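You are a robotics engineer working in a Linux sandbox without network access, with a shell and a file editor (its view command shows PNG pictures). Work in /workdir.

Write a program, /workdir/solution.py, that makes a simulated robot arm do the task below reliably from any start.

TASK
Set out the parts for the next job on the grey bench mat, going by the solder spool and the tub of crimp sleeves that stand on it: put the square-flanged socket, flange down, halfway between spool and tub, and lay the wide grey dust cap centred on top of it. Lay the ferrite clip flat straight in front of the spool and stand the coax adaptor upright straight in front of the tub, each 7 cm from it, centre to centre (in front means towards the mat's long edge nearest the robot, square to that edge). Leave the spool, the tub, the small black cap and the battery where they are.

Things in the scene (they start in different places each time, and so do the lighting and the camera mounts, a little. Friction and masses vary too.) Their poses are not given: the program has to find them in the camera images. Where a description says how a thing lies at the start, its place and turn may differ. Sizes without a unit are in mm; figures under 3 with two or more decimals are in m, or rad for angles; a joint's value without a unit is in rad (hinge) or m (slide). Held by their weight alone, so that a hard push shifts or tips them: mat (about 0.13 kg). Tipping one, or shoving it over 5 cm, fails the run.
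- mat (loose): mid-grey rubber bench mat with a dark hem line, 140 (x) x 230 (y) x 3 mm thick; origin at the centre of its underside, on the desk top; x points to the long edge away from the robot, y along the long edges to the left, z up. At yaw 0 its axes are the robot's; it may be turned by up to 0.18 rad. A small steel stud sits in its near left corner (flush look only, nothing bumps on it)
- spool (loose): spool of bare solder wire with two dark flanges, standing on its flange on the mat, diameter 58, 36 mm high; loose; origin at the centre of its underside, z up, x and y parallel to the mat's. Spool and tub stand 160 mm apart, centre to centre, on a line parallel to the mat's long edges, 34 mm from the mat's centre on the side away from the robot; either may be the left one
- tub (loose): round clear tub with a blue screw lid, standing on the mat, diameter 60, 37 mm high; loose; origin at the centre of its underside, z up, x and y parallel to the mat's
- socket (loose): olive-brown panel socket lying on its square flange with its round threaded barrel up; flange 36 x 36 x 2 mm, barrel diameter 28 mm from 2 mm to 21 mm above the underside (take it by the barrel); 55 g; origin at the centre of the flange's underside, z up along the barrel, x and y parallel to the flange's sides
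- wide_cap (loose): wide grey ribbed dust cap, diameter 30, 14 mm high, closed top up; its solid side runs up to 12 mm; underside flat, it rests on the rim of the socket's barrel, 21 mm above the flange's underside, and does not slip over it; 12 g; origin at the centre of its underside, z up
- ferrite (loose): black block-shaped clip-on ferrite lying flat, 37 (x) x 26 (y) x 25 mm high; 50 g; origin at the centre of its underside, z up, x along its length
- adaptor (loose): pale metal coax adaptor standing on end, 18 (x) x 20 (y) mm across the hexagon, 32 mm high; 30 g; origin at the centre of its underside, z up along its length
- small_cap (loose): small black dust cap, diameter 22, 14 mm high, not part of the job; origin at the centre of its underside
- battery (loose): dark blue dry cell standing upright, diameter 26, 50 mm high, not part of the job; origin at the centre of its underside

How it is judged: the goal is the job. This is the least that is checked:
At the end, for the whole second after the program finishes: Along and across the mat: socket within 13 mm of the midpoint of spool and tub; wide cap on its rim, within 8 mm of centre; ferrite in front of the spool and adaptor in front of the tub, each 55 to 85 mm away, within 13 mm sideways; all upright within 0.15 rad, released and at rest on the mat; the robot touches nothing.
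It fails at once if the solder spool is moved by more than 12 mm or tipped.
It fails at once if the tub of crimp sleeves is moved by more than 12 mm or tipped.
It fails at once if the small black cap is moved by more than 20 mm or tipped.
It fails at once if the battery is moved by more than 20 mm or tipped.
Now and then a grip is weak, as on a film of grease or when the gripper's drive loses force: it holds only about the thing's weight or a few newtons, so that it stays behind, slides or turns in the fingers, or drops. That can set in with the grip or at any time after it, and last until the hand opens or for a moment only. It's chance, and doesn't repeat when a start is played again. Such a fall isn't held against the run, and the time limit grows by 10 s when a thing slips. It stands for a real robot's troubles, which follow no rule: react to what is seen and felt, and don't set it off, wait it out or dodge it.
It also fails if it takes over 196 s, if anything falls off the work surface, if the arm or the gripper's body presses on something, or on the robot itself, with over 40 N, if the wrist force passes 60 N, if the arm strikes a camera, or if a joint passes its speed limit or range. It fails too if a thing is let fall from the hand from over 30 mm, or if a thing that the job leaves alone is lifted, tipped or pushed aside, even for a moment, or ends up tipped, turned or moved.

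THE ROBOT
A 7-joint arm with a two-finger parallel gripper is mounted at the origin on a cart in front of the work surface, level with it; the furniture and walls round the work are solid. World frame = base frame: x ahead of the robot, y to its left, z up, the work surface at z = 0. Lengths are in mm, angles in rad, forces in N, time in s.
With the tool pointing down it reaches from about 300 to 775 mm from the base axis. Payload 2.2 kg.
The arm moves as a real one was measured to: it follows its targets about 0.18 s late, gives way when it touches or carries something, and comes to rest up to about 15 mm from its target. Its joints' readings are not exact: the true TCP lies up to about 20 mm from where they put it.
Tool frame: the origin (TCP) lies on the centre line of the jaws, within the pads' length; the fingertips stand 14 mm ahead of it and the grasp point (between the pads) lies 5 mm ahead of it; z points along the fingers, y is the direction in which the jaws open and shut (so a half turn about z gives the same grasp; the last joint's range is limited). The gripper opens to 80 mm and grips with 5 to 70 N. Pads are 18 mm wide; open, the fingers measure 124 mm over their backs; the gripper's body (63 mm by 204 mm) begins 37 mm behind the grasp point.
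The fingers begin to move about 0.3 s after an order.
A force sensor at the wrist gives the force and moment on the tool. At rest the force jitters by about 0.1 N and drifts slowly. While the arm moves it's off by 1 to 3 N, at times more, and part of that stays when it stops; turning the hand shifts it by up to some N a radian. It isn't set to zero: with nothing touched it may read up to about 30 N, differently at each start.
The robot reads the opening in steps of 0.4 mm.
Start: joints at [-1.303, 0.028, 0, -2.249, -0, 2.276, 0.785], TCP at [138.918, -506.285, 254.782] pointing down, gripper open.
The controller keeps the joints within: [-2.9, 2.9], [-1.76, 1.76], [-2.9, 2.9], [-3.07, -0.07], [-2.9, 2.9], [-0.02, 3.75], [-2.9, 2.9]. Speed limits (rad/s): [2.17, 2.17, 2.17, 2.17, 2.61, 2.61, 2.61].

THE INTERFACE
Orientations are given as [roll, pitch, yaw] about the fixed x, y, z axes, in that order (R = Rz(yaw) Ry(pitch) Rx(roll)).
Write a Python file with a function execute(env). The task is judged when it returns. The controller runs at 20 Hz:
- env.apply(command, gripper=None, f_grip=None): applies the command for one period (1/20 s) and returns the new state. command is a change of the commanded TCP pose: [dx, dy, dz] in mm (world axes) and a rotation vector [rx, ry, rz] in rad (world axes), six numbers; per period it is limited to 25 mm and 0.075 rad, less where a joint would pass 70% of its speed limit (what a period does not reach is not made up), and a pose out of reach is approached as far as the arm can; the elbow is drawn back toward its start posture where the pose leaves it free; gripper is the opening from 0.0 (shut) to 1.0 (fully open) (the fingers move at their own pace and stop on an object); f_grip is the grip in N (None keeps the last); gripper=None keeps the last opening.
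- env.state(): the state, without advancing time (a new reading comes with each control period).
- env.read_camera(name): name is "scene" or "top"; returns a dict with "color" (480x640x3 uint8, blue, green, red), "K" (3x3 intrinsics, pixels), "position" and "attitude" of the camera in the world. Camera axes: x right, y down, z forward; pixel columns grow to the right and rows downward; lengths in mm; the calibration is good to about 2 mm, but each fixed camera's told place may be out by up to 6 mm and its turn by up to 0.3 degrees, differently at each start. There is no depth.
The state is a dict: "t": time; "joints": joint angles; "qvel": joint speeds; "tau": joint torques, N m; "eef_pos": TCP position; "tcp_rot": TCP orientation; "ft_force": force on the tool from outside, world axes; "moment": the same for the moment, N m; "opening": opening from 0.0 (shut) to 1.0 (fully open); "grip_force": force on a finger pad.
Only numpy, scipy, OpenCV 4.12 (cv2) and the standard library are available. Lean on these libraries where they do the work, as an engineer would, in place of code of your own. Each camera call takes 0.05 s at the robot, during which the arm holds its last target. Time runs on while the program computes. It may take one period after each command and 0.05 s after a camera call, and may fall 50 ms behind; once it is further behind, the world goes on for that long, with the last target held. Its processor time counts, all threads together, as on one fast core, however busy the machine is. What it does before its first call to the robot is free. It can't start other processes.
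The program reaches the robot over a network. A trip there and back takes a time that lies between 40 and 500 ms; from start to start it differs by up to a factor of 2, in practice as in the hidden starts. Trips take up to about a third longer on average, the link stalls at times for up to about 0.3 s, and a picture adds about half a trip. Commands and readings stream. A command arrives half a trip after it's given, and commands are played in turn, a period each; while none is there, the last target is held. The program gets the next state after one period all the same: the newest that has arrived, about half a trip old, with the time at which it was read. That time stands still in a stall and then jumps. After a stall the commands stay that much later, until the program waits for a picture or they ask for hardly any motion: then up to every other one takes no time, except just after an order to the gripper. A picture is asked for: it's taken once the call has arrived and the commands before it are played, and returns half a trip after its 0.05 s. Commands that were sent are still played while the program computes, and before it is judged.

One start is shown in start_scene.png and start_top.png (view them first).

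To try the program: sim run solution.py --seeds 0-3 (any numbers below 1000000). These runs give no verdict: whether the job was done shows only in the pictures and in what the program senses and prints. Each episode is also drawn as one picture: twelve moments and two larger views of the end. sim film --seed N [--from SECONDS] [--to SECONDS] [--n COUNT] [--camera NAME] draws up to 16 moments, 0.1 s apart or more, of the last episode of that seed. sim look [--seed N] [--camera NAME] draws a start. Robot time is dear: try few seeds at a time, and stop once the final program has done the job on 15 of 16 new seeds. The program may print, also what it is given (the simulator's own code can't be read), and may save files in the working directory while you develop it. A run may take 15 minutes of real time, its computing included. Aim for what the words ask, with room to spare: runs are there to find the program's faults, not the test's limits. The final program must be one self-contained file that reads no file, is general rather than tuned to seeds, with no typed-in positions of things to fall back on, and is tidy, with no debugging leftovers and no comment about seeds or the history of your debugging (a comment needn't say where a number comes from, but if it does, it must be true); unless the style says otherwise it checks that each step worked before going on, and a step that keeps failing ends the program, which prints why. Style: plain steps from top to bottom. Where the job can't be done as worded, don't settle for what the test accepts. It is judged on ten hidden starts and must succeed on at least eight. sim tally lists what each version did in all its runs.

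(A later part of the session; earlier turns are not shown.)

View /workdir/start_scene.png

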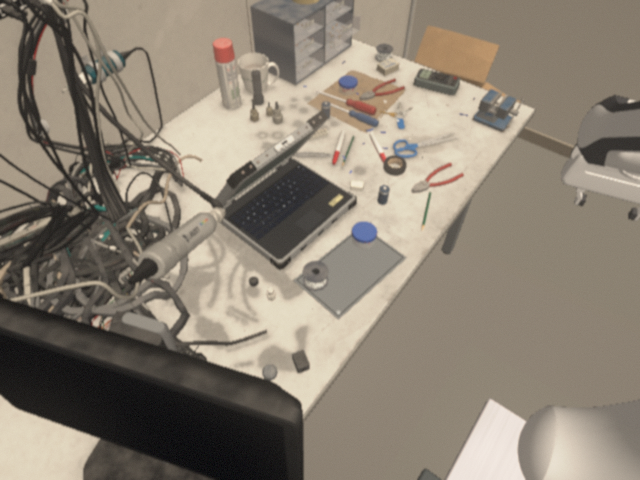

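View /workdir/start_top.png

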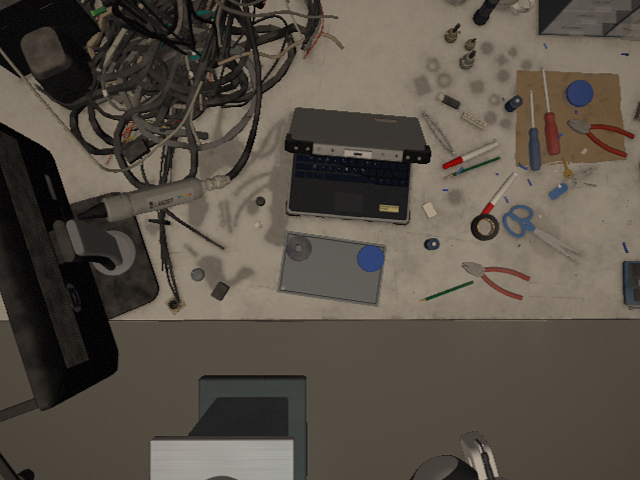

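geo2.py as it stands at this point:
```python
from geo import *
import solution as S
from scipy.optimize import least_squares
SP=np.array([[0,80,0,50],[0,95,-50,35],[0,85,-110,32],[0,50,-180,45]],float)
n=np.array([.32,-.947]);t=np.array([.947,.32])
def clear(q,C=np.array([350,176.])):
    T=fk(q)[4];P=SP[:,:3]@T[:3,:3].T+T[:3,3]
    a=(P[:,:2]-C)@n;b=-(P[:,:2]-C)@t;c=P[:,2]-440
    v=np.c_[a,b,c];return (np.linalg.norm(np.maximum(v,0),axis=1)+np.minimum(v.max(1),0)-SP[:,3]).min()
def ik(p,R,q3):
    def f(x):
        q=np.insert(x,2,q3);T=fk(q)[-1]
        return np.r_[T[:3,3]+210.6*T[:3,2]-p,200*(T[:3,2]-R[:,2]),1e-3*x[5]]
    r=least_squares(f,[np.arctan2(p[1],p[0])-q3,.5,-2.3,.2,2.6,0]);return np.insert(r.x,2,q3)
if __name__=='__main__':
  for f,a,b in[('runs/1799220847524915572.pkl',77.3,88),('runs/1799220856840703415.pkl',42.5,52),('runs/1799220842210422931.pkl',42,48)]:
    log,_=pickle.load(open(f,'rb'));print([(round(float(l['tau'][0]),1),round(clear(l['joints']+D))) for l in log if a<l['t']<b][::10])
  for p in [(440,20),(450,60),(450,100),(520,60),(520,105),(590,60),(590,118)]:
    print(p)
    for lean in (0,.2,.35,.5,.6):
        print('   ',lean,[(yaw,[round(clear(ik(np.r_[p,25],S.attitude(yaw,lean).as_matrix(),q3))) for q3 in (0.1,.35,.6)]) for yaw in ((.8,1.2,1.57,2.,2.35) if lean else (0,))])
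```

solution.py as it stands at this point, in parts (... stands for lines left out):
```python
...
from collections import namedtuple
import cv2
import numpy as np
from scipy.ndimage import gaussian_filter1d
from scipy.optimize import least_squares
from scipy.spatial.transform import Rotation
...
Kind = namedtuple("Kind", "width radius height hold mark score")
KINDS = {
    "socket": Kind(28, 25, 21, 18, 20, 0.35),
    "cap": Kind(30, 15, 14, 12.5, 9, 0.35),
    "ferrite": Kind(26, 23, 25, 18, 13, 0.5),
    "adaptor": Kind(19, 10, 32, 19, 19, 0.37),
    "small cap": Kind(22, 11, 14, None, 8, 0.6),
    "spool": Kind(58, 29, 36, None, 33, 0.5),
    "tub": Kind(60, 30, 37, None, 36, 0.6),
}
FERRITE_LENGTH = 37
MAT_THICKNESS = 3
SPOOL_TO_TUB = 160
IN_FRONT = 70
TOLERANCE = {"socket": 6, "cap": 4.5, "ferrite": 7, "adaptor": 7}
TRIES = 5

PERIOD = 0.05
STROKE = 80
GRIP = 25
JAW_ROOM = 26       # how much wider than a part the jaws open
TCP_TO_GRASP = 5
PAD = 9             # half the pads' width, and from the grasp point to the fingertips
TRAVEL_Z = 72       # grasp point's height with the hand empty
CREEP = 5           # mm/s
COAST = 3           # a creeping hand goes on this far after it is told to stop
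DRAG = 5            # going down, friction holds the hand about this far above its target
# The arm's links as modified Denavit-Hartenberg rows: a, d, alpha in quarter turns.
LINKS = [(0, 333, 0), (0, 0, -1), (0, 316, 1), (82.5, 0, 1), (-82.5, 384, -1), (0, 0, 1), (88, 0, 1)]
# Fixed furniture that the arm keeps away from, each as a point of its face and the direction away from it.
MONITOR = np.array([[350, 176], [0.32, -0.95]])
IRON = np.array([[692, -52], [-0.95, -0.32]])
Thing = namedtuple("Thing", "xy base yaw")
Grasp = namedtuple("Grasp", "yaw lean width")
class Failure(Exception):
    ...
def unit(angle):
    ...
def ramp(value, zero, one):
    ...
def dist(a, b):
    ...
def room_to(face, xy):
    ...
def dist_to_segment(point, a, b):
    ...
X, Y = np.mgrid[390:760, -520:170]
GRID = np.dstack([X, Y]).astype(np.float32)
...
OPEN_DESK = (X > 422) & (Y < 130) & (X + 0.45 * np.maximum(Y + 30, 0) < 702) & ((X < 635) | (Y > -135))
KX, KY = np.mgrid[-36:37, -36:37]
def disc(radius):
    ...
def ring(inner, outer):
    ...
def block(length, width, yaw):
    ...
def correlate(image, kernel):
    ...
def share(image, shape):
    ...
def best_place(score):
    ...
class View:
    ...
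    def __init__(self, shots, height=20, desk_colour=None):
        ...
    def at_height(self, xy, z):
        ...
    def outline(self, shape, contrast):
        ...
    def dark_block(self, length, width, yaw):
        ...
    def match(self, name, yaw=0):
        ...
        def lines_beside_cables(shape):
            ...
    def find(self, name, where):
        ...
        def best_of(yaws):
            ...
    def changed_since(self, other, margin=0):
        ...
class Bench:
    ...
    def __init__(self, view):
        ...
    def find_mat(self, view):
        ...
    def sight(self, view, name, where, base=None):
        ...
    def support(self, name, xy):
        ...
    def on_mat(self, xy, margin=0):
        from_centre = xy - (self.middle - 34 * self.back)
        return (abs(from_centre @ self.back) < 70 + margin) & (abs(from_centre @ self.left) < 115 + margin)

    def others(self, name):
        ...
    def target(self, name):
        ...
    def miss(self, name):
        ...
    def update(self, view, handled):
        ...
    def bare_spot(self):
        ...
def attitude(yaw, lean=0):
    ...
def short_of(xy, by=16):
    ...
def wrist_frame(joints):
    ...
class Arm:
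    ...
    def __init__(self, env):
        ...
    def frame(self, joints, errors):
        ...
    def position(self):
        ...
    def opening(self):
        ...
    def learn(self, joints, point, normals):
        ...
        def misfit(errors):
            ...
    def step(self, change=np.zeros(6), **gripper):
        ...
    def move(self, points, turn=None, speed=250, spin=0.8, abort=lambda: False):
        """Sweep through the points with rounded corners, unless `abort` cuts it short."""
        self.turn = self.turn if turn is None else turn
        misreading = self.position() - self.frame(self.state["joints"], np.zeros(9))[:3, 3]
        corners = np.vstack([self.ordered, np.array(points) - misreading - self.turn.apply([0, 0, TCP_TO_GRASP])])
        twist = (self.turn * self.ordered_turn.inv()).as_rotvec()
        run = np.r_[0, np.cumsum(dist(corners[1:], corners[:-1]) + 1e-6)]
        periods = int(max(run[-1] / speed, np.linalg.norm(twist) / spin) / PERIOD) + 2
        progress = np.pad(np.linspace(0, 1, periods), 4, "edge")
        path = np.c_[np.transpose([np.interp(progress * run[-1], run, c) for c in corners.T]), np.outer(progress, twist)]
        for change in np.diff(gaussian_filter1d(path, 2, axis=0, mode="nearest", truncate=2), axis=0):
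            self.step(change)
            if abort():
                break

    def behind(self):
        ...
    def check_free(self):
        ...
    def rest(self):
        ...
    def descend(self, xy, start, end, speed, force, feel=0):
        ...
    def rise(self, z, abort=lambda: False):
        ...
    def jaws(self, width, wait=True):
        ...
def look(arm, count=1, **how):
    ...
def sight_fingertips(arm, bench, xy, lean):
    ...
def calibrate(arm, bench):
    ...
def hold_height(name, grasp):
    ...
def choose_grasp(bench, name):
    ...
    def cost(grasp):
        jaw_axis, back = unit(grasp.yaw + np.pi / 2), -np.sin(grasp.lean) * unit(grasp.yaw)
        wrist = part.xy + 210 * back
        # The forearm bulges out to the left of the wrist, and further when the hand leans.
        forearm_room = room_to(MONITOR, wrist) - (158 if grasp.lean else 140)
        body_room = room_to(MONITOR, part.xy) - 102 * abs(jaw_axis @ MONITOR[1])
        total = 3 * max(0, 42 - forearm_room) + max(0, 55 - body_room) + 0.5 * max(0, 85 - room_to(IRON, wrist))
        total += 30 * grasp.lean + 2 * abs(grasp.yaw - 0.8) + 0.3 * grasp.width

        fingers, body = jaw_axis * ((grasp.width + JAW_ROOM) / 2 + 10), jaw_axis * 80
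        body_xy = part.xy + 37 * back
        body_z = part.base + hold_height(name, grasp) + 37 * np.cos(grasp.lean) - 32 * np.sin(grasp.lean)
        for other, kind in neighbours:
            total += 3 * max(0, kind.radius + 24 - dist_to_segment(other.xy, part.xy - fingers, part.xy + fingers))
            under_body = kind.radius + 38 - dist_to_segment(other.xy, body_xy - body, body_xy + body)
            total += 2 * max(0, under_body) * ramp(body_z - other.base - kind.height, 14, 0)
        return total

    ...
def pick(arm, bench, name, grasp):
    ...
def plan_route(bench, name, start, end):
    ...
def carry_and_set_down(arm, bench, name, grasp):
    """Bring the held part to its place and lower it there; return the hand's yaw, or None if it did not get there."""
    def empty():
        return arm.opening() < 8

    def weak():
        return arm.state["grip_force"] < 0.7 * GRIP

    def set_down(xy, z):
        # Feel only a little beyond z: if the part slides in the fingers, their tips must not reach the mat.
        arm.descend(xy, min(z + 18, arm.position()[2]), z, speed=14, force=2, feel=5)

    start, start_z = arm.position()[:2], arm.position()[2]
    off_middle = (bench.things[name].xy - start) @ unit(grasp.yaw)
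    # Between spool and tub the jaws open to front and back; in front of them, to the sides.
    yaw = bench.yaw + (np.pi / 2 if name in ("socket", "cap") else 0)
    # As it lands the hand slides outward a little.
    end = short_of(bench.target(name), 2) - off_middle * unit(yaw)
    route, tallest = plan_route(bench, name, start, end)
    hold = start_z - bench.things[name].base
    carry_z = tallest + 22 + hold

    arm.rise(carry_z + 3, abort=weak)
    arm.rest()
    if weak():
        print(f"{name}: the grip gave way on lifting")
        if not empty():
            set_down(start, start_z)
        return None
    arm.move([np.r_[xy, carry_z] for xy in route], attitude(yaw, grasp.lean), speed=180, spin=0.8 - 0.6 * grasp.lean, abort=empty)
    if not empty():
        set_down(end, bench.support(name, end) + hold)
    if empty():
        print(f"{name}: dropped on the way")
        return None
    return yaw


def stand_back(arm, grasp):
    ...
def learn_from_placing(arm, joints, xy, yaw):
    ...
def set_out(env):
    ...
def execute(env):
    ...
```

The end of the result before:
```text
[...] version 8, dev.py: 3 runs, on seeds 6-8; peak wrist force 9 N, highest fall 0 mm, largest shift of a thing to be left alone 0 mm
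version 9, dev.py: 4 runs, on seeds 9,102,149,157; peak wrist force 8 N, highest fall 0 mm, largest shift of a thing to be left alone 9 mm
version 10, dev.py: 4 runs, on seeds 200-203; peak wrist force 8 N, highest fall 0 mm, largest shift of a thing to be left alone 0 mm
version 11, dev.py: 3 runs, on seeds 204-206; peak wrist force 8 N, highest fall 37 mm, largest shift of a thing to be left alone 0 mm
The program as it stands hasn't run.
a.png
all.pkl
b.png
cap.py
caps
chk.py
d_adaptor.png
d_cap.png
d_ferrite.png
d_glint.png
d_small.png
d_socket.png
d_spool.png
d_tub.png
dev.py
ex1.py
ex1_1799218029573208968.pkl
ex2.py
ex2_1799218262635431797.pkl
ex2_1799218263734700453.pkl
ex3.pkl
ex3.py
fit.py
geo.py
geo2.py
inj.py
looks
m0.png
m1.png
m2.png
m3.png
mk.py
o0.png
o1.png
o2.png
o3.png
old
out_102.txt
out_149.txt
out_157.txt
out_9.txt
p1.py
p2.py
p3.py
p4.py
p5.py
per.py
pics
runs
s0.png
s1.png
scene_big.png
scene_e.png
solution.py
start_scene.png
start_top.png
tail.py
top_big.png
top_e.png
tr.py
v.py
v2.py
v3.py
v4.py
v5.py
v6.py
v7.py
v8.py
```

```bash
cd /workdir && sed -n 282,366p solution.py; awk 'length>120{print NR": "length}' solution.py; cat tail.py
```

```text
            where = OPEN_DESK & (moved | (dist(GRID, self.start[name].xy) < 10))
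            for other, thing in self.things.items():
                if other != name and {name, other} != {"cap", "socket"}:
                    where &= dist(GRID, thing.xy) > KINDS[other].width / 2 + 4
            reach = dist(GRID, self.sight(view, name, where))
            # Lying down, the adaptor matches nearly as well, but it sticks out beyond its footprint.
            sticks_out = fresh[(reach > 15) & (reach < 22) & (dist(GRID, was) > 17)].sum() > 35
            if name == "adaptor" and sticks_out and np.hypot(*mat_shift) < 0.7:
                raise Failure("the adaptor has fallen over, and this program cannot stand it up")

    def bare_spot(self):
        """A spot of bare desk among the parts, clear of them and of anything dark."""
        room = cv2.distanceTransform((self.first.grey > 0.55).astype(np.uint8), cv2.DIST_L2, 5)
        for thing, kind in self.others(None):
            room = np.minimum(room, dist(GRID, thing.xy) - kind.radius)
        room = np.minimum(room, 45) - 0.03 * dist(GRID, self.things["cap"].xy)
        room[(X < 460) | (X > 590) | (Y > 20) | ((GRID - self.middle) @ self.left < 150)] = -np.inf
        return GRID[np.unravel_index(room.argmax(), room.shape)].astype(float)


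# ---------------------------------------------------------------- moving

def attitude(yaw, lean=0):
    """Hand pointing down, then tipped about the jaws' axis so that the wrist goes against `yaw`."""
    return Rotation.from_euler("xyz", [np.pi, -lean, yaw])


def short_of(xy, by=16):
    """A point nearer the robot. Coming outward from it turns the joints the way going down does, so none sticks."""
    return xy * (1 - by / np.hypot(*xy))


def wrist_frame(joints):
    frame = np.eye(4)
    for (a, d, quarters), angle in zip(LINKS, joints):
        (c, s), (ca, sa) = unit(angle), unit(quarters * np.pi / 2)
        frame = frame @ [[c, -s, 0, a], [s * ca, c * ca, -sa, -d * sa], [s * sa, c * sa, ca, d * ca], [0, 0, 0, 1]]
    return frame


class Arm:
    """Moves the grasp point. The arm sticks and lags, so fine moves steer by its corrected readings."""

    def __init__(self, env):
        self.env = env
        self.state = env.state()
        self.turn = Rotation.from_euler("xyz", self.state["tcp_rot"])
        self.ordered, self.ordered_turn = np.array(self.state["eef_pos"]), self.turn
        hand = np.eye(4)
        hand[:3, :3], hand[:3, 3] = self.turn.as_matrix(), self.ordered + self.turn.apply([0, 0, TCP_TO_GRASP])
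        self.wrist_to_grasp = np.linalg.solve(wrist_frame(self.state["joints"]), hand)
        self.errors = np.zeros(9)   # of the seven joint readings, and of the camera's place in x and y
        self.evidence = []

    def frame(self, joints, errors):
        frame = wrist_frame(joints + errors[:7]) @ self.wrist_to_grasp
        frame[:2, 3] += errors[7:]
        return frame

    def position(self):
        return self.frame(self.state["joints"], self.errors)[:3, 3]

    def opening(self):
        return self.state["opening"] * STROKE

    def learn(self, joints, point, normals):
        """At these joint readings the grasp point lay on the given planes through `point`: refit the errors."""
        self.evidence.append((joints, point, np.array(normals)))
        spread = np.r_[[0.02] * 7, 8, 8]

        def misfit(errors):
            return np.concatenate([n @ (self.frame(q, errors)[:3, 3] - p) for q, p, n in self.evidence] + [errors / spread])

        fit = least_squares(misfit, self.errors, x_scale=spread, max_nfev=4)
        if abs(fit.fun).max() > 4:
            raise Failure("the camera and the joint readings cannot be brought to agree")
        self.errors = fit.x

    def step(self, change=np.zeros(6), **gripper):
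        """One period; tell whether a new reading came."""
        self.ordered = self.ordered + change[:3]
        self.ordered_turn = Rotation.from_rotvec(change[3:]) * self.ordered_turn
        before, self.state = self.state["t"], self.env.apply(change, **gripper)
        return self.state["t"] > before

353: 124
376: 121
587: 130

# ---- development logging (appended to a copy only)
import pickle, time, os
np.set_printoptions(suppress=True,linewidth=200,precision=1)
_execute=execute
class _Env:
    def __init__(s,e): s.e=e;s.log=[];s.shots=[];s.c=np.zeros(6)
    def state(s): return s.e.state()
    def apply(s,c,**k):
        r=s.e.apply(c,**k);s.c=s.c+c;s.log.append(dict(r,c=s.c,**k));return r
    def read_camera(s,n):
        r=s.e.read_camera(n);s.shots.append(r);return r
_d=Arm.descend
def _descend(s,xy,a,b,speed,force,feel=0):
    t=s.state['t'];r=_d(s,xy,a,b,speed,force,feel);print('   t%.1f-%.1f descend'%(t,s.state['t']),np.r_[xy,b],'err',s.position()-np.r_[xy,b],'touch',r);return r
Arm.descend=_descend
_j=Arm.jaws
def _jaws(s,w,wait=True):
    r=_j(s,w,wait)
    if wait: print('   t%.1f jaws'%s.state['t'],w,round(s.opening(),1),round(s.state['grip_force'],1),s.frame(r,s.errors)[:3,3])
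    return r
Arm.jaws=_jaws
_c=calibrate
def calibrate(a,b):
    _c(a,b);print('   t%.1f cal'%a.state['t'],a.errors[:7]*1000,a.errors[7:])
_g=choose_grasp
def choose_grasp(b,n):
    g=_g(b,n);print('  ',n,[round(float(x),2) for x in g]);return g
_b=best_place
_sc=[]
def best_place(s):
    p,v=_b(s);_sc.append(round(float(v),2));return p,v
_u=Bench.update
def _update(s,v,n):
    try: return _u(s,v,n)
    finally:
        d=s.things[n].xy-s.target(n);print('   seen',np.array([d@s.back,d@s.left]),_sc[-1:],'mat',s.middle-(s.start['tub'].xy+s.start['spool'].xy)/2)
Bench.update=_update
def execute(env):
    e=_Env(env)
    try: _execute(e)
    finally:
        n='runs/%d.pkl'%time.time_ns();os.makedirs('runs',exist_ok=True);pickle.dump((e.log,e.shots),open(n,'wb'));print(n,_sc)
```

```bash
cd /workdir && python3 - <<'E'
s=open('solution.py').read()
def r(a,b):
    global s
    assert s.count(a)==1,a
    s=s.replace(a,b)
r("MAT_THICKNESS = 3\n","MAT_DEPTH, MAT_LENGTH, MAT_THICKNESS = 140, 230, 3\nBEHIND_CENTRE = 34  # from the mat's centre to the line of spool and tub\n")
r("""        from_centre = xy - (self.middle - 34 * self.back)
        return (abs(from_centre @ self.back) < 70 + margin) & (abs(from_centre @ self.left) < 115 + margin)""",
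"""        offset = xy - (self.middle - BEHIND_CENTRE * self.back)
        return (abs(offset @ self.back) < MAT_DEPTH / 2 + margin) & (abs(offset @ self.left) < MAT_LENGTH / 2 + margin)""")
r("CREEP = 5           # mm/s\n","GRASP_TO_BODY, GRASP_TO_WRIST = 37, 210\nBODY_THICKNESS, BODY_WIDTH = 64, 204\n")
r("COAST = 3 ","CREEP = 5           # slowest descent, mm/s\nCOAST = 3 ")
r("""            return np.concatenate([n @ (self.frame(q, errors)[:3, 3] - p) for q, p, n in self.evidence] + [errors / spread])
""","""            off_planes = [n @ (self.frame(q, errors)[:3, 3] - p) for q, p, n in self.evidence]
            return np.concatenate([*off_planes, errors / spread])
""")
r("""        path = np.c_[np.transpose([np.interp(progress * run[-1], run, c) for c in corners.T]), np.outer(progress, twist)]
""","""        places = np.transpose([np.interp(progress * run[-1], run, c) for c in corners.T])
        path = np.c_[places, np.outer(progress, twist)]
""")
r("""    arm.move([np.r_[xy, carry_z] for xy in route], attitude(yaw, grasp.lean), speed=180, spin=0.8 - 0.6 * grasp.lean, abort=empty)
""","""    arm.move([np.r_[xy, carry_z] for xy in route], attitude(yaw, grasp.lean),
             speed=180, spin=0.8 - 0.6 * grasp.lean, abort=empty)
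""")
r("wrist = part.xy + 210 * back","wrist = part.xy + GRASP_TO_WRIST * back")
r("- 102 * abs(jaw_axis","- BODY_WIDTH / 2 * abs(jaw_axis")
r("""        body_xy = part.xy + 37 * back
        body_z = part.base + hold_height(name, grasp) + 37 * np.cos(grasp.lean) - 32 * np.sin(grasp.lean)
""","""        body_xy = part.xy + GRASP_TO_BODY * back
        body_z = (part.base + hold_height(name, grasp)
                  + GRASP_TO_BODY * np.cos(grasp.lean) - BODY_THICKNESS / 2 * np.sin(grasp.lean))
""")
r("BODY_THICKNESS, BODY_WIDTH = 64, 204","BODY_THICKNESS, BODY_WIDTH = 63, 204")
open('solution.py','w').write(s)
E
awk 'length>120{print NR": "length}' solution.py; python3 -c "import solution"; sim run solution.py --seeds 300-303
```

```text
seed 300: ran (11.93 s, 0.95 s of it while the program computed)
  peaks (forces smoothed over 0.04 s; joint_speed as a share of its limit): {'wrist_N': 1.15, 'joint_speed': 0.21}
  printed:
    Stopped: the camera does not find the fingertips.
seed 301: ran (96.58 s, 2.1 s of it while the program computed)
  peaks (forces smoothed over 0.04 s; joint_speed as a share of its limit): {'wrist_N': 9.89, 'joint_speed': 0.53}
  printed:
    socket: 0.6 mm from its place at 38 s
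    cap: 1.0 mm from its place at 60 s
    ferrite: 2.0 mm from its place at 78 s
    adaptor: 0.3 mm from its place at 95 s
    Done: all four parts are seen in their places.
seed 302: ran (96.6 s, 2.19 s of it while the program computed)
  peaks (forces smoothed over 0.04 s; joint_speed as a share of its limit): {'wrist_N': 7.61, 'joint_speed': 0.36}
  printed:
    socket: 1.5 mm from its place at 38 s
    cap: 2.0 mm from its place at 58 s
    adaptor: 1.3 mm from its place at 77 s
    ferrite: 0.9 mm from its place at 94 s
    Done: all four parts are seen in their places.
seed 303: ran (100.72 s, 2.13 s of it while the program computed)
  peaks (forces smoothed over 0.04 s; joint_speed as a share of its limit): {'wrist_N': 7.67, 'joint_speed': 0.41}
  printed:
    socket: 0.9 mm from its place at 38 s
    cap: 0.9 mm from its place at 59 s
    ferrite: 1.3 mm from its place at 80 s
    adaptor: 2.0 mm from its place at 99 s
    Done: all four parts are seen in their places.
seed 300 drawn, picture: /workdir/pics/film_41_300.png
seed 301 drawn, picture: /workdir/pics/film_41_301.png
seed 302 drawn, picture: /workdir/pics/film_41_302.png
seed 303 drawn, picture: /workdir/pics/film_41_303.png
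4 run
```

View /workdir/pics/film_41_300.png

View /workdir/pics/film_41_301.png

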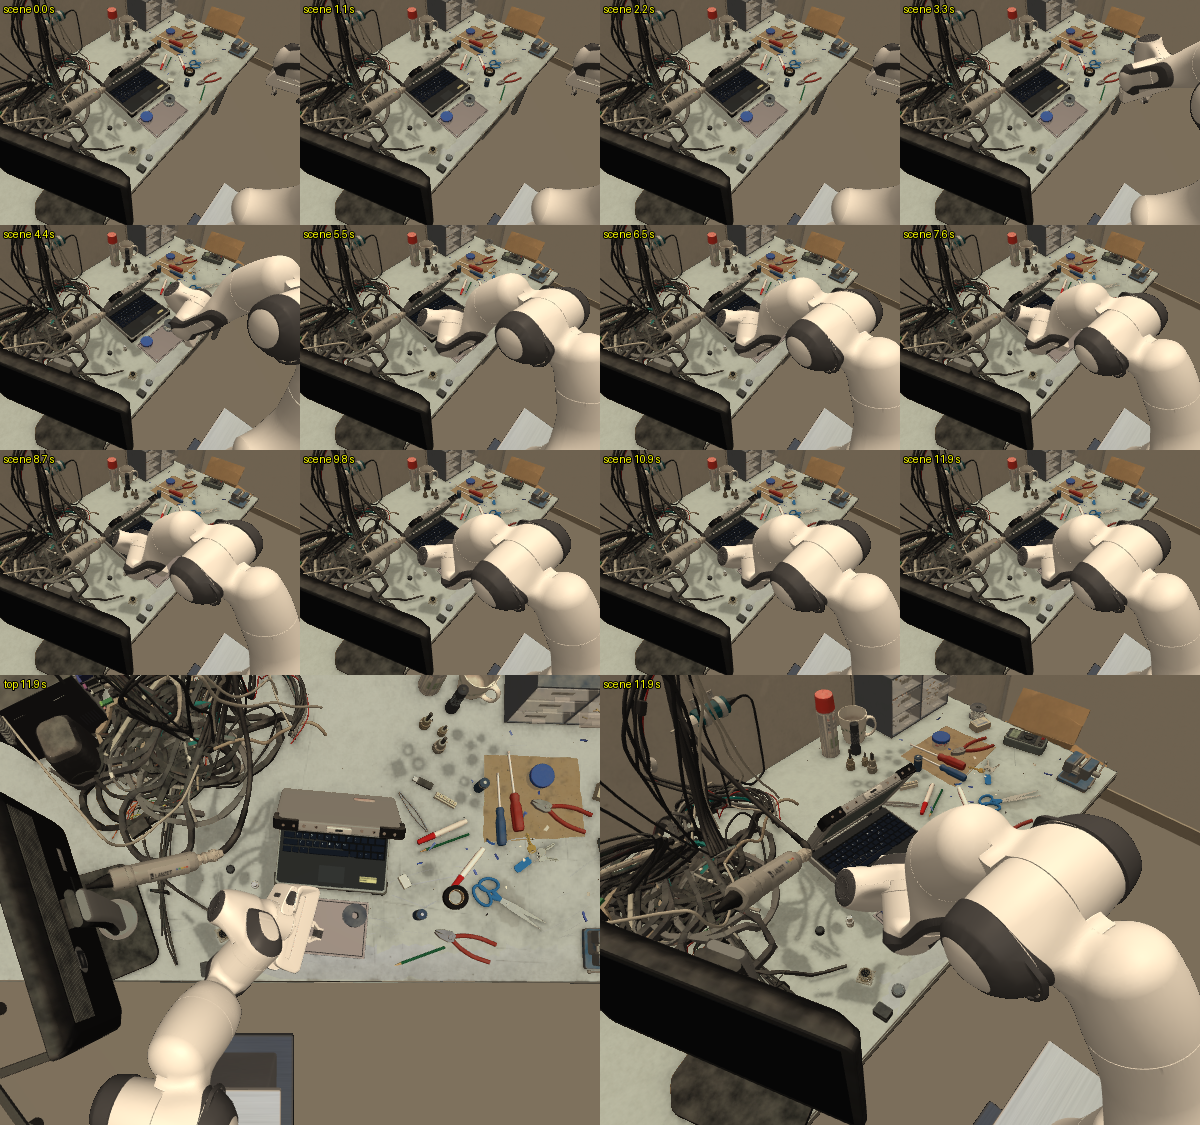

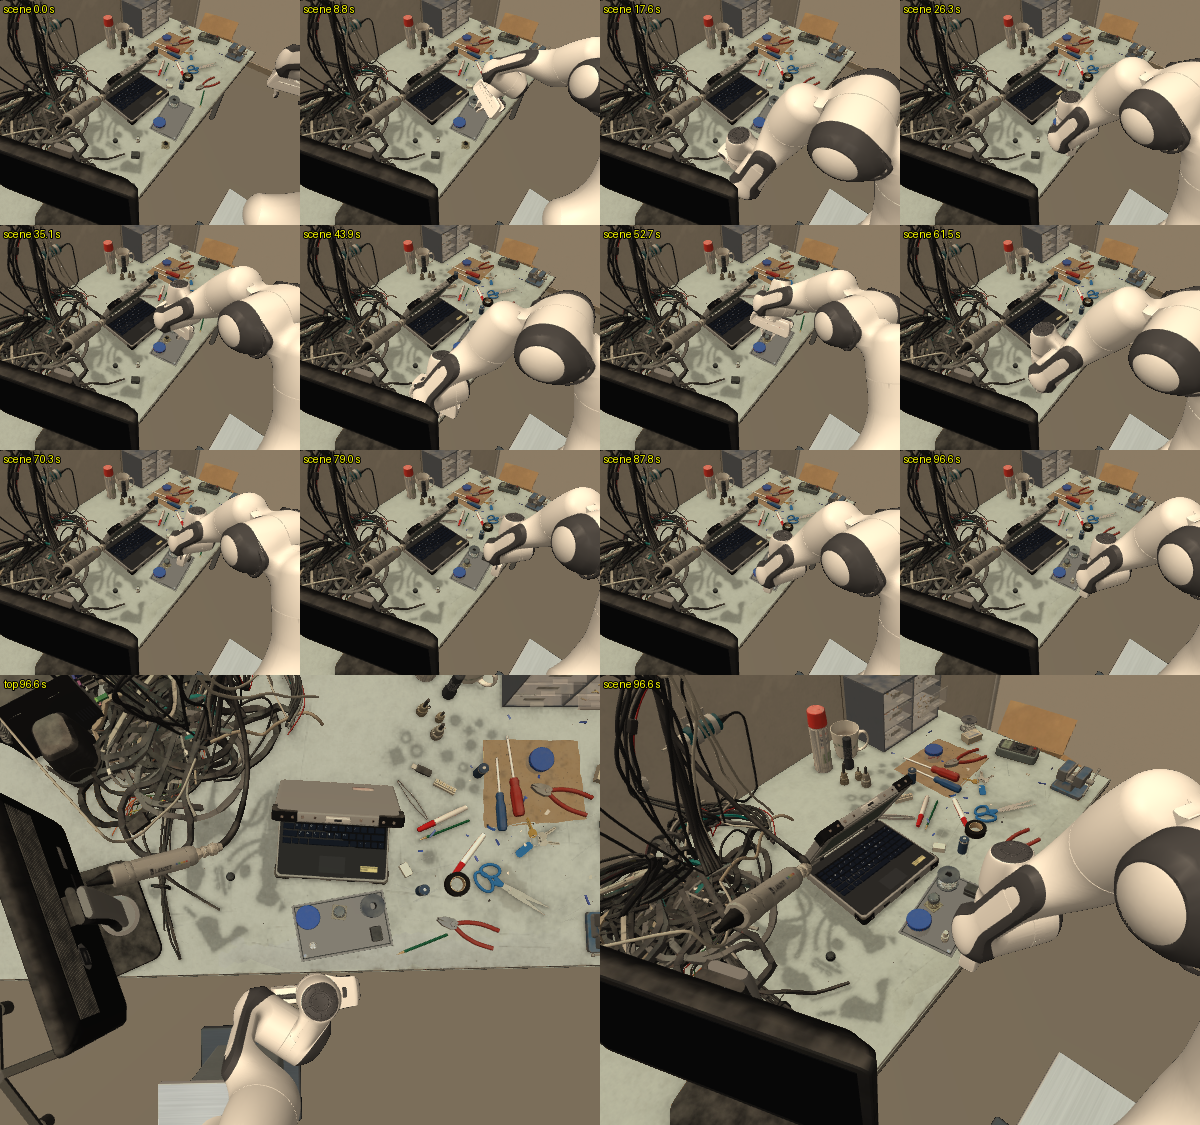

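```bash
cd /workdir && cat solution.py tail.py > dev.py && mkdir -p old2 && mv runs/* old2/ ; sim run dev.py --seeds 300; ls old old2; cat > f1.py <<'E'
import sys,pickle,numpy as np,cv2
import solution as S
rows=[]
for f in sys.argv[1:]:
    log,shots=pickle.load(open(f,'rb'))
    try: b=S.Bench(S.View(shots[:2]))
    except Exception as e: print(f,e); continue
    row=[]
    for sh in shots[2:5]:
        v=S.View([sh],height=90,desk_colour=b.first.desk_colour)
        c=b.middle-50*b.back
        i,j=int(c[0]-390),int(c[1]+520)
        im=np.clip(v.colour[max(i-45,0):max(i-45,0)+90,j-45:j+45]*170,0,255).astype(np.uint8)[::-1,::-1]
        row.append(cv2.resize(im,None,fx=4,fy=4,interpolation=cv2.INTER_CUBIC))
    rows.append(np.hstack(row))
cv2.imwrite('a.png',np.vstack(rows))
E
python3 f1.py runs/* $(ls old2/* | tail -2)
```

View /workdir/a.png

```text
seed 300: ran (11.87 s, 0.89 s of it while the program computed)
  peaks (forces smoothed over 0.04 s; joint_speed as a share of its limit): {'wrist_N': 1.16, 'joint_speed': 0.21}
  printed:
    Stopped: the camera does not find the fingertips.
    runs/1799222408454942216.pkl [0.92, 0.89, 0.92, 0.94, 0.97, 0.52, 0.97, 0.65, 0.66, 0.48]
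seed 300 drawn, picture: /workdir/pics/film_42_300.png
1 run
old:
1799219895973985651.pkl
1799219900363649160.pkl
1799219902238294611.pkl
1799219911031191340.pkl
1799220372120641407.pkl
1799220401893168662.pkl
1799220436379346618.pkl
1799220842210422931.pkl
1799220847524915572.pkl
1799220856840703415.pkl
1799221253872703965.pkl
1799221267697582053.pkl
1799221268483485945.pkl
1799221274980612252.pkl
1799221575222456362.pkl
1799221577674460916.pkl
1799221581784383755.pkl
1799221585796801635.pkl

old2:
1799221809589521684.pkl
1799221832956927288.pkl
1799221876247953422.pkl
```

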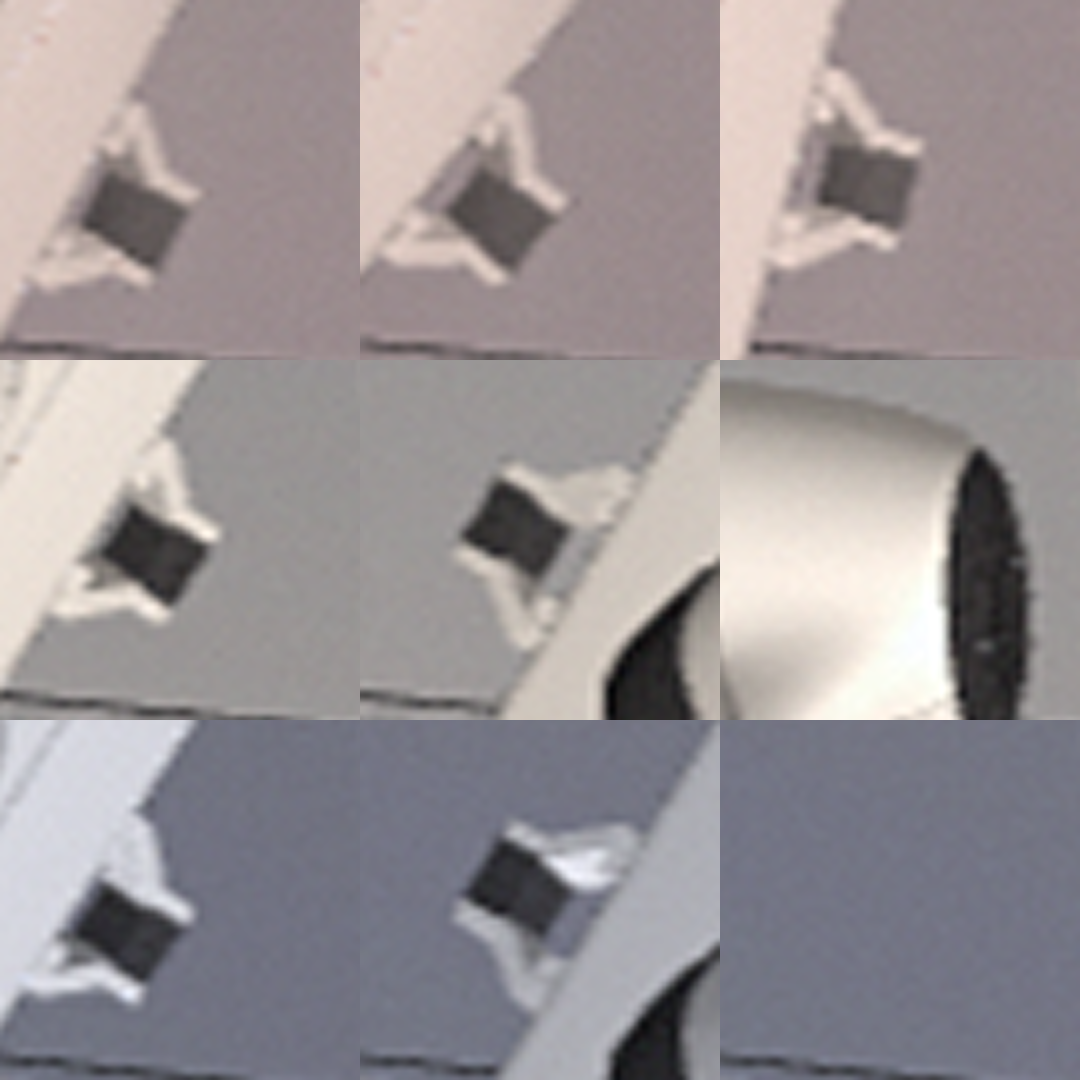

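```bash
cd /workdir && cat > f2.py <<'E'
import sys,pickle,numpy as np,cv2,glob
import solution as S
from scipy.spatial.transform import Rotation as R
np.set_printoptions(precision=2,suppress=True,linewidth=200)
ims=[]
for f in sorted(glob.glob('old*/*.pkl')+glob.glob('runs/*')):
    log,shots=pickle.load(open(f,'rb'))
    try: b=S.Bench(S.View(shots[:2]))
    except Exception as e: print(f,e); continue
    c=b.middle-50*b.back; spot=b.bare_spot()
    is300=f.startswith('runs')
    for k,sh in enumerate(shots[2:5]):
        xy=c if (k<2 or is300) else spot
        yaw=np.arctan2(xy[1],xy[0])+([1.55,1.35,1.8][k] if is300 else 1.55)
        v=S.View([sh],height=90,desk_colour=b.first.desk_colour)
        m=S.dist(S.GRID,xy)<45
        p,s=S.best_place(v.dark_block(22,15,yaw)*m)
        g=v.grey[S.dist(S.GRID,p)<5].mean()
        out=[]
        for L,W in((22,15),(21,17),(20,16)):
            o=v.outline(S.block(L,W,yaw),0.05)*S.share(S.ramp(v.grey,.75,.6),S.block(L-3,W-3,yaw))**2*m
            q,t=S.best_place(o); second=(o*(S.dist(S.GRID,q)>10)).max()
            out.append('%.2f/%.2f %s'%(t,second,q-p))
        print(f[-12:],k,'%.2f g%.2f'%(s,g),' | '.join(out))
E
python3 f2.py
```

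```text
73985651.pkl 0 0.83 g0.50 0.93/0.06 [0.1  0.04] | 0.95/0.08 [0.2  0.07] | 0.95/0.07 [0.24 0.12]
73985651.pkl 1 0.00 g0.84 0.00/0.00 [-1.44 19.82] | 0.00/0.00 [ 0.31 27.77] | 0.00/0.00 [-0.   27.42]
73985651.pkl 2 0.01 g1.02 0.02/0.01 [3.9  4.72] | 0.02/0.00 [2.47 4.38] | 0.02/0.00 [3.09 4.96]
63649160.pkl 0 0.90 g0.39 0.90/0.07 [-0.  0.] | 0.95/0.08 [0.07 0.03] | 0.94/0.08 [0.08 0.06]
63649160.pkl 1 0.42 g0.30 0.43/0.32 [-0.05  0.1 ] | 0.48/0.31 [-2.    0.83] | 0.46/0.28 [-2.4   1.03]
63649160.pkl 2 0.00 g1.02 0.01/0.00 [-24.85  72.49] | 0.01/0.00 [-25.78  72.55] | 0.01/0.01 [-25.26  72.07]
38294611.pkl 0 0.90 g0.44 0.90/0.07 [-0.01  0.01] | 0.95/0.08 [0.01 0.13] | 0.94/0.08 [0.04 0.12]
38294611.pkl 1 0.21 g0.24 0.23/0.16 [ 0.01 -0.09] | 0.23/0.20 [ 1.52 -0.36] | 0.30/0.24 [ 0.38 -0.15]
38294611.pkl 2 0.42 g0.37 0.43/0.08 [0.07 0.04] | 0.41/0.05 [-0.77 -0.65] | 0.44/0.06 [-0.62 -0.68]
31191340.pkl 0 0.87 g0.43 0.89/0.06 [0.02 0.1 ] | 0.94/0.07 [0.06 0.14] | 0.93/0.07 [0.09 0.13]
31191340.pkl 1 0.33 g0.26 0.36/0.34 [0.07 0.04] | 0.37/0.34 [-8.07  0.33] | 0.43/0.34 [-7.12  0.33]
31191340.pkl 2 0.03 g0.59 0.06/0.01 [0.03 0.05] | 0.06/0.01 [-0.03  0.03] | 0.07/0.01 [-0.2  -0.47]
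20641407.pkl 0 0.95 g0.37 0.95/0.10 [ 0.03 -0.01] | 0.95/0.10 [ 0.18 -0.14] | 0.95/0.10 [ 0.03 -0.05]
20641407.pkl 1 0.95 g0.38 0.95/0.15 [-0.03 -0.05] | 0.96/0.15 [ 0.09 -0.06] | 0.95/0.15 [ 0.01 -0.1 ]
20641407.pkl 2 0.95 g0.39 0.95/0.42 [0.02 0.01] | 0.97/0.42 [0.19 0.24] | 0.96/0.45 [0.09 0.21]
93168662.pkl 0 0.95 g0.36 0.95/0.10 [-0.05  0.04] | 0.95/0.10 [ 0.15 -0.05] | 0.95/0.10 [ 0.02 -0.02]
93168662.pkl 1 0.92 g0.38 0.92/0.34 [-0.02 -0.01] | 0.96/0.36 [0.   0.03] | 0.96/0.39 [-0.   -0.03]
93168662.pkl 2 0.98 g0.39 0.98/0.22 [-0.    0.01] | 0.95/0.26 [0.11 0.1 ] | 0.93/0.26 [ 0.02 -0.07]
79346618.pkl 0 0.96 g0.44 0.96/0.11 [0.01 0.01] | 0.96/0.11 [ 0.09 -0.07] | 0.96/0.11 [-0.02  0.  ]
79346618.pkl 1 0.94 g0.45 0.94/0.17 [-0.01  0.03] | 0.96/0.18 [0.07 0.08] | 0.95/0.18 [0.06 0.08]
79346618.pkl 2 0.98 g0.43 0.98/0.29 [0.01 0.16] | 0.96/0.31 [0.11 0.23] | 0.96/0.31 [-0.01  0.11]
10422931.pkl 0 0.94 g0.44 0.94/0.10 [ 0.02 -0.01] | 0.95/0.11 [ 0.12 -0.16] | 0.95/0.11 [-0.02 -0.06]
10422931.pkl 1 0.93 g0.46 0.93/0.16 [0.01 0.07] | 0.96/0.19 [0.05 0.1 ] | 0.95/0.17 [0.05 0.04]
10422931.pkl 2 0.99 g0.42 0.99/0.28 [0.01 0.15] | 0.97/0.31 [0.06 0.2 ] | 0.97/0.30 [-0.01  0.14]
24915572.pkl 0 0.94 g0.33 0.94/0.08 [ 0.   -0.03] | 0.97/0.09 [ 0.06 -0.06] | 0.96/0.09 [0.04 0.01]
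24915572.pkl 1 0.94 g0.34 0.94/0.37 [0.01 0.01] | 0.96/0.39 [ 0.08 -0.03] | 0.96/0.40 [ 0.04 -0.01]
24915572.pkl 2 0.92 g0.37 0.93/0.09 [0.04 0.13] | 0.96/0.08 [0.18 0.13] | 0.96/0.07 [0.09 0.1 ]
40703415.pkl 0 0.95 g0.36 0.95/0.10 [ 0.04 -0.02] | 0.95/0.10 [ 0.21 -0.16] | 0.95/0.11 [ 0.03 -0.07]
40703415.pkl 1 0.95 g0.38 0.95/0.14 [-0.06 -0.05] | 0.95/0.17 [ 0.1  -0.01] | 0.95/0.15 [ 0.05 -0.04]
40703415.pkl 2 0.96 g0.39 0.96/0.42 [0.01 0.1 ] | 0.97/0.42 [0.18 0.24] | 0.96/0.45 [0.08 0.19]
72703965.pkl 0 0.95 g0.34 0.95/0.12 [0.03 0.09] | 0.93/0.14 [-0.01 -0.21] | 0.92/0.14 [-0.03 -0.23]
72703965.pkl 1 0.94 g0.34 0.94/0.34 [0.02 0.04] | 0.94/0.34 [0.1  0.05] | 0.93/0.36 [0.04 0.07]
72703965.pkl 2 0.96 g0.36 0.96/0.19 [0.03 0.04] | 0.97/0.21 [0.17 0.04] | 0.97/0.20 [ 0.09 -0.01]
97582053.pkl 0 0.92 g0.39 0.92/0.12 [0.02 0.1 ] | 0.94/0.14 [ 0.08 -0.02] | 0.94/0.14 [-0.   -0.01]
97582053.pkl 1 0.95 g0.40 0.95/0.31 [ 0.01 -0.01] | 0.95/0.34 [0.05 0.01] | 0.94/0.38 [ 0.03 -0.  ]
97582053.pkl 2 0.93 g0.40 0.93/0.14 [-0.02  0.13] | 0.98/0.15 [0.26 0.38] | 0.97/0.14 [0.13 0.38]
83485945.pkl 0 0.95 g0.33 0.95/0.09 [0.   0.05] | 0.96/0.11 [ 0.03 -0.11] | 0.96/0.11 [-0.02 -0.06]
83485945.pkl 1 0.94 g0.34 0.94/0.18 [0.02 0.02] | 0.96/0.18 [ 0.14 -0.02] | 0.94/0.19 [ 0.17 -0.02]
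83485945.pkl 2 0.98 g0.34 0.98/0.36 [0.   0.06] | 0.95/0.41 [0.15 0.06] | 0.95/0.43 [-0.    0.05]
80612252.pkl 0 0.93 g0.36 0.93/0.08 [-0.    0.04] | 0.95/0.10 [ 0.11 -0.03] | 0.95/0.10 [0.04 0.03]
80612252.pkl 1 0.95 g0.36 0.95/0.40 [0.02 0.04] | 0.96/0.40 [0.09 0.08] | 0.96/0.40 [ 0.07 -0.02]
80612252.pkl 2 0.94 g0.38 0.94/0.13 [0.02 0.09] | 0.97/0.13 [0.05 0.07] | 0.97/0.12 [0.05 0.05]
22456362.pkl 0 0.96 g0.30 0.96/0.12 [-0.01  0.02] | 0.95/0.13 [ 0.09 -0.09] | 0.95/0.14 [-0.04 -0.13]
22456362.pkl 1 0.95 g0.31 0.95/0.18 [-0.03 -0.02] | 0.95/0.21 [ 0.09 -0.  ] | 0.94/0.20 [ 0.06 -0.02]
22456362.pkl 2 0.95 g0.32 0.95/0.22 [-0.02  0.05] | 0.98/0.26 [0.03 0.02] | 0.98/0.28 [-0.01 -0.04]
74460916.pkl 0 0.94 g0.37 0.94/0.11 [-0.04  0.01] | 0.94/0.11 [ 0.11 -0.14] | 0.93/0.11 [-0.01 -0.08]
74460916.pkl 1 0.95 g0.38 0.95/0.15 [0.01 0.07] | 0.96/0.18 [0.11 0.12] | 0.95/0.23 [0.04 0.01]
74460916.pkl 2 0.94 g0.41 0.94/0.17 [0.04 0.07] | 0.97/0.18 [0.15 0.08] | 0.97/0.19 [0.07 0.13]
84383755.pkl 0 0.95 g0.33 0.95/0.09 [ 0.   -0.04] | 0.95/0.10 [ 0.15 -0.17] | 0.95/0.09 [ 0.02 -0.05]
84383755.pkl 1 0.95 g0.35 0.95/0.34 [-0.01 -0.02] | 0.96/0.38 [0.12 0.05] | 0.96/0.40 [ 0.   -0.04]
84383755.pkl 2 0.98 g0.36 0.98/0.22 [-0.01  0.03] | 0.95/0.23 [0.19 0.13] | 0.94/0.22 [ 0.11 -0.01]
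96801635.pkl 0 0.96 g0.34 0.96/0.14 [0.01 0.02] | 0.94/0.17 [ 0.06 -0.18] | 0.93/0.17 [-0.01 -0.2 ]
96801635.pkl 1 0.95 g0.35 0.95/0.40 [-0.01 -0.04] | 0.93/0.42 [0.05 0.14] | 0.92/0.41 [0.09 0.08]
96801635.pkl 2 0.98 g0.35 0.98/0.36 [-0.    0.02] | 0.95/0.41 [0.12 0.08] | 0.93/0.41 [0.04 0.04]
89521684.pkl 0 0.93 g0.44 0.94/0.13 [-0.05 -0.06] | 0.92/0.14 [ 0.02 -0.22] | 0.90/0.15 [-0.11 -0.18]
89521684.pkl 1 0.94 g0.44 0.94/0.38 [-0.08 -0.08] | 0.94/0.40 [ 0.06 -0.07] | 0.92/0.41 [-0.04 -0.04]
89521684.pkl 2 0.91 g0.47 0.92/0.11 [-0.05 -0.05] | 0.98/0.10 [0.21 0.07] | 0.97/0.09 [0.09 0.05]
56927288.pkl 0 0.96 g0.32 0.96/0.13 [0.01 0.03] | 0.94/0.14 [-0.   -0.08] | 0.94/0.14 [-0.01 -0.15]
56927288.pkl 1 0.94 g0.34 0.94/0.31 [-0.01 -0.08] | 0.94/0.35 [-0.07  0.05] | 0.94/0.39 [-0.    0.02]
56927288.pkl 2 0.95 g0.34 0.95/0.23 [-0.    0.01] | 0.96/0.24 [0.09 0.17] | 0.96/0.26 [0.07 0.2 ]
47953422.pkl 0 0.97 g0.30 0.97/0.17 [ 0.01 -0.  ] | 0.93/0.18 [ 0.08 -0.12] | 0.93/0.17 [-0.02 -0.17]
47953422.pkl 1 0.93 g0.33 0.93/0.31 [ 0.01 -0.01] | 0.91/0.32 [-0.06  0.17] | 0.91/0.33 [0.06 0.11]
47953422.pkl 2 0.98 g0.33 0.98/0.43 [0.  0.1] | 0.95/0.47 [0.01 0.25] | 0.94/0.47 [0.02 0.1 ]
54942216.pkl 0 0.65 g0.52 0.93/0.12 [-0.02 -0.34] | 0.94/0.11 [ 0.09 -0.48] | 0.91/0.12 [ 0.02 -0.41]
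54942216.pkl 1 0.66 g0.52 0.96/0.15 [-0.12 -0.31] | 0.96/0.16 [-0.19 -0.39] | 0.94/0.18 [-0.15 -0.37]
54942216.pkl 2 0.48 g0.53 0.92/0.16 [-0.1  -0.46] | 0.94/0.18 [-0.09 -0.5 ] | 0.92/0.20 [-0.1  -0.45]
```

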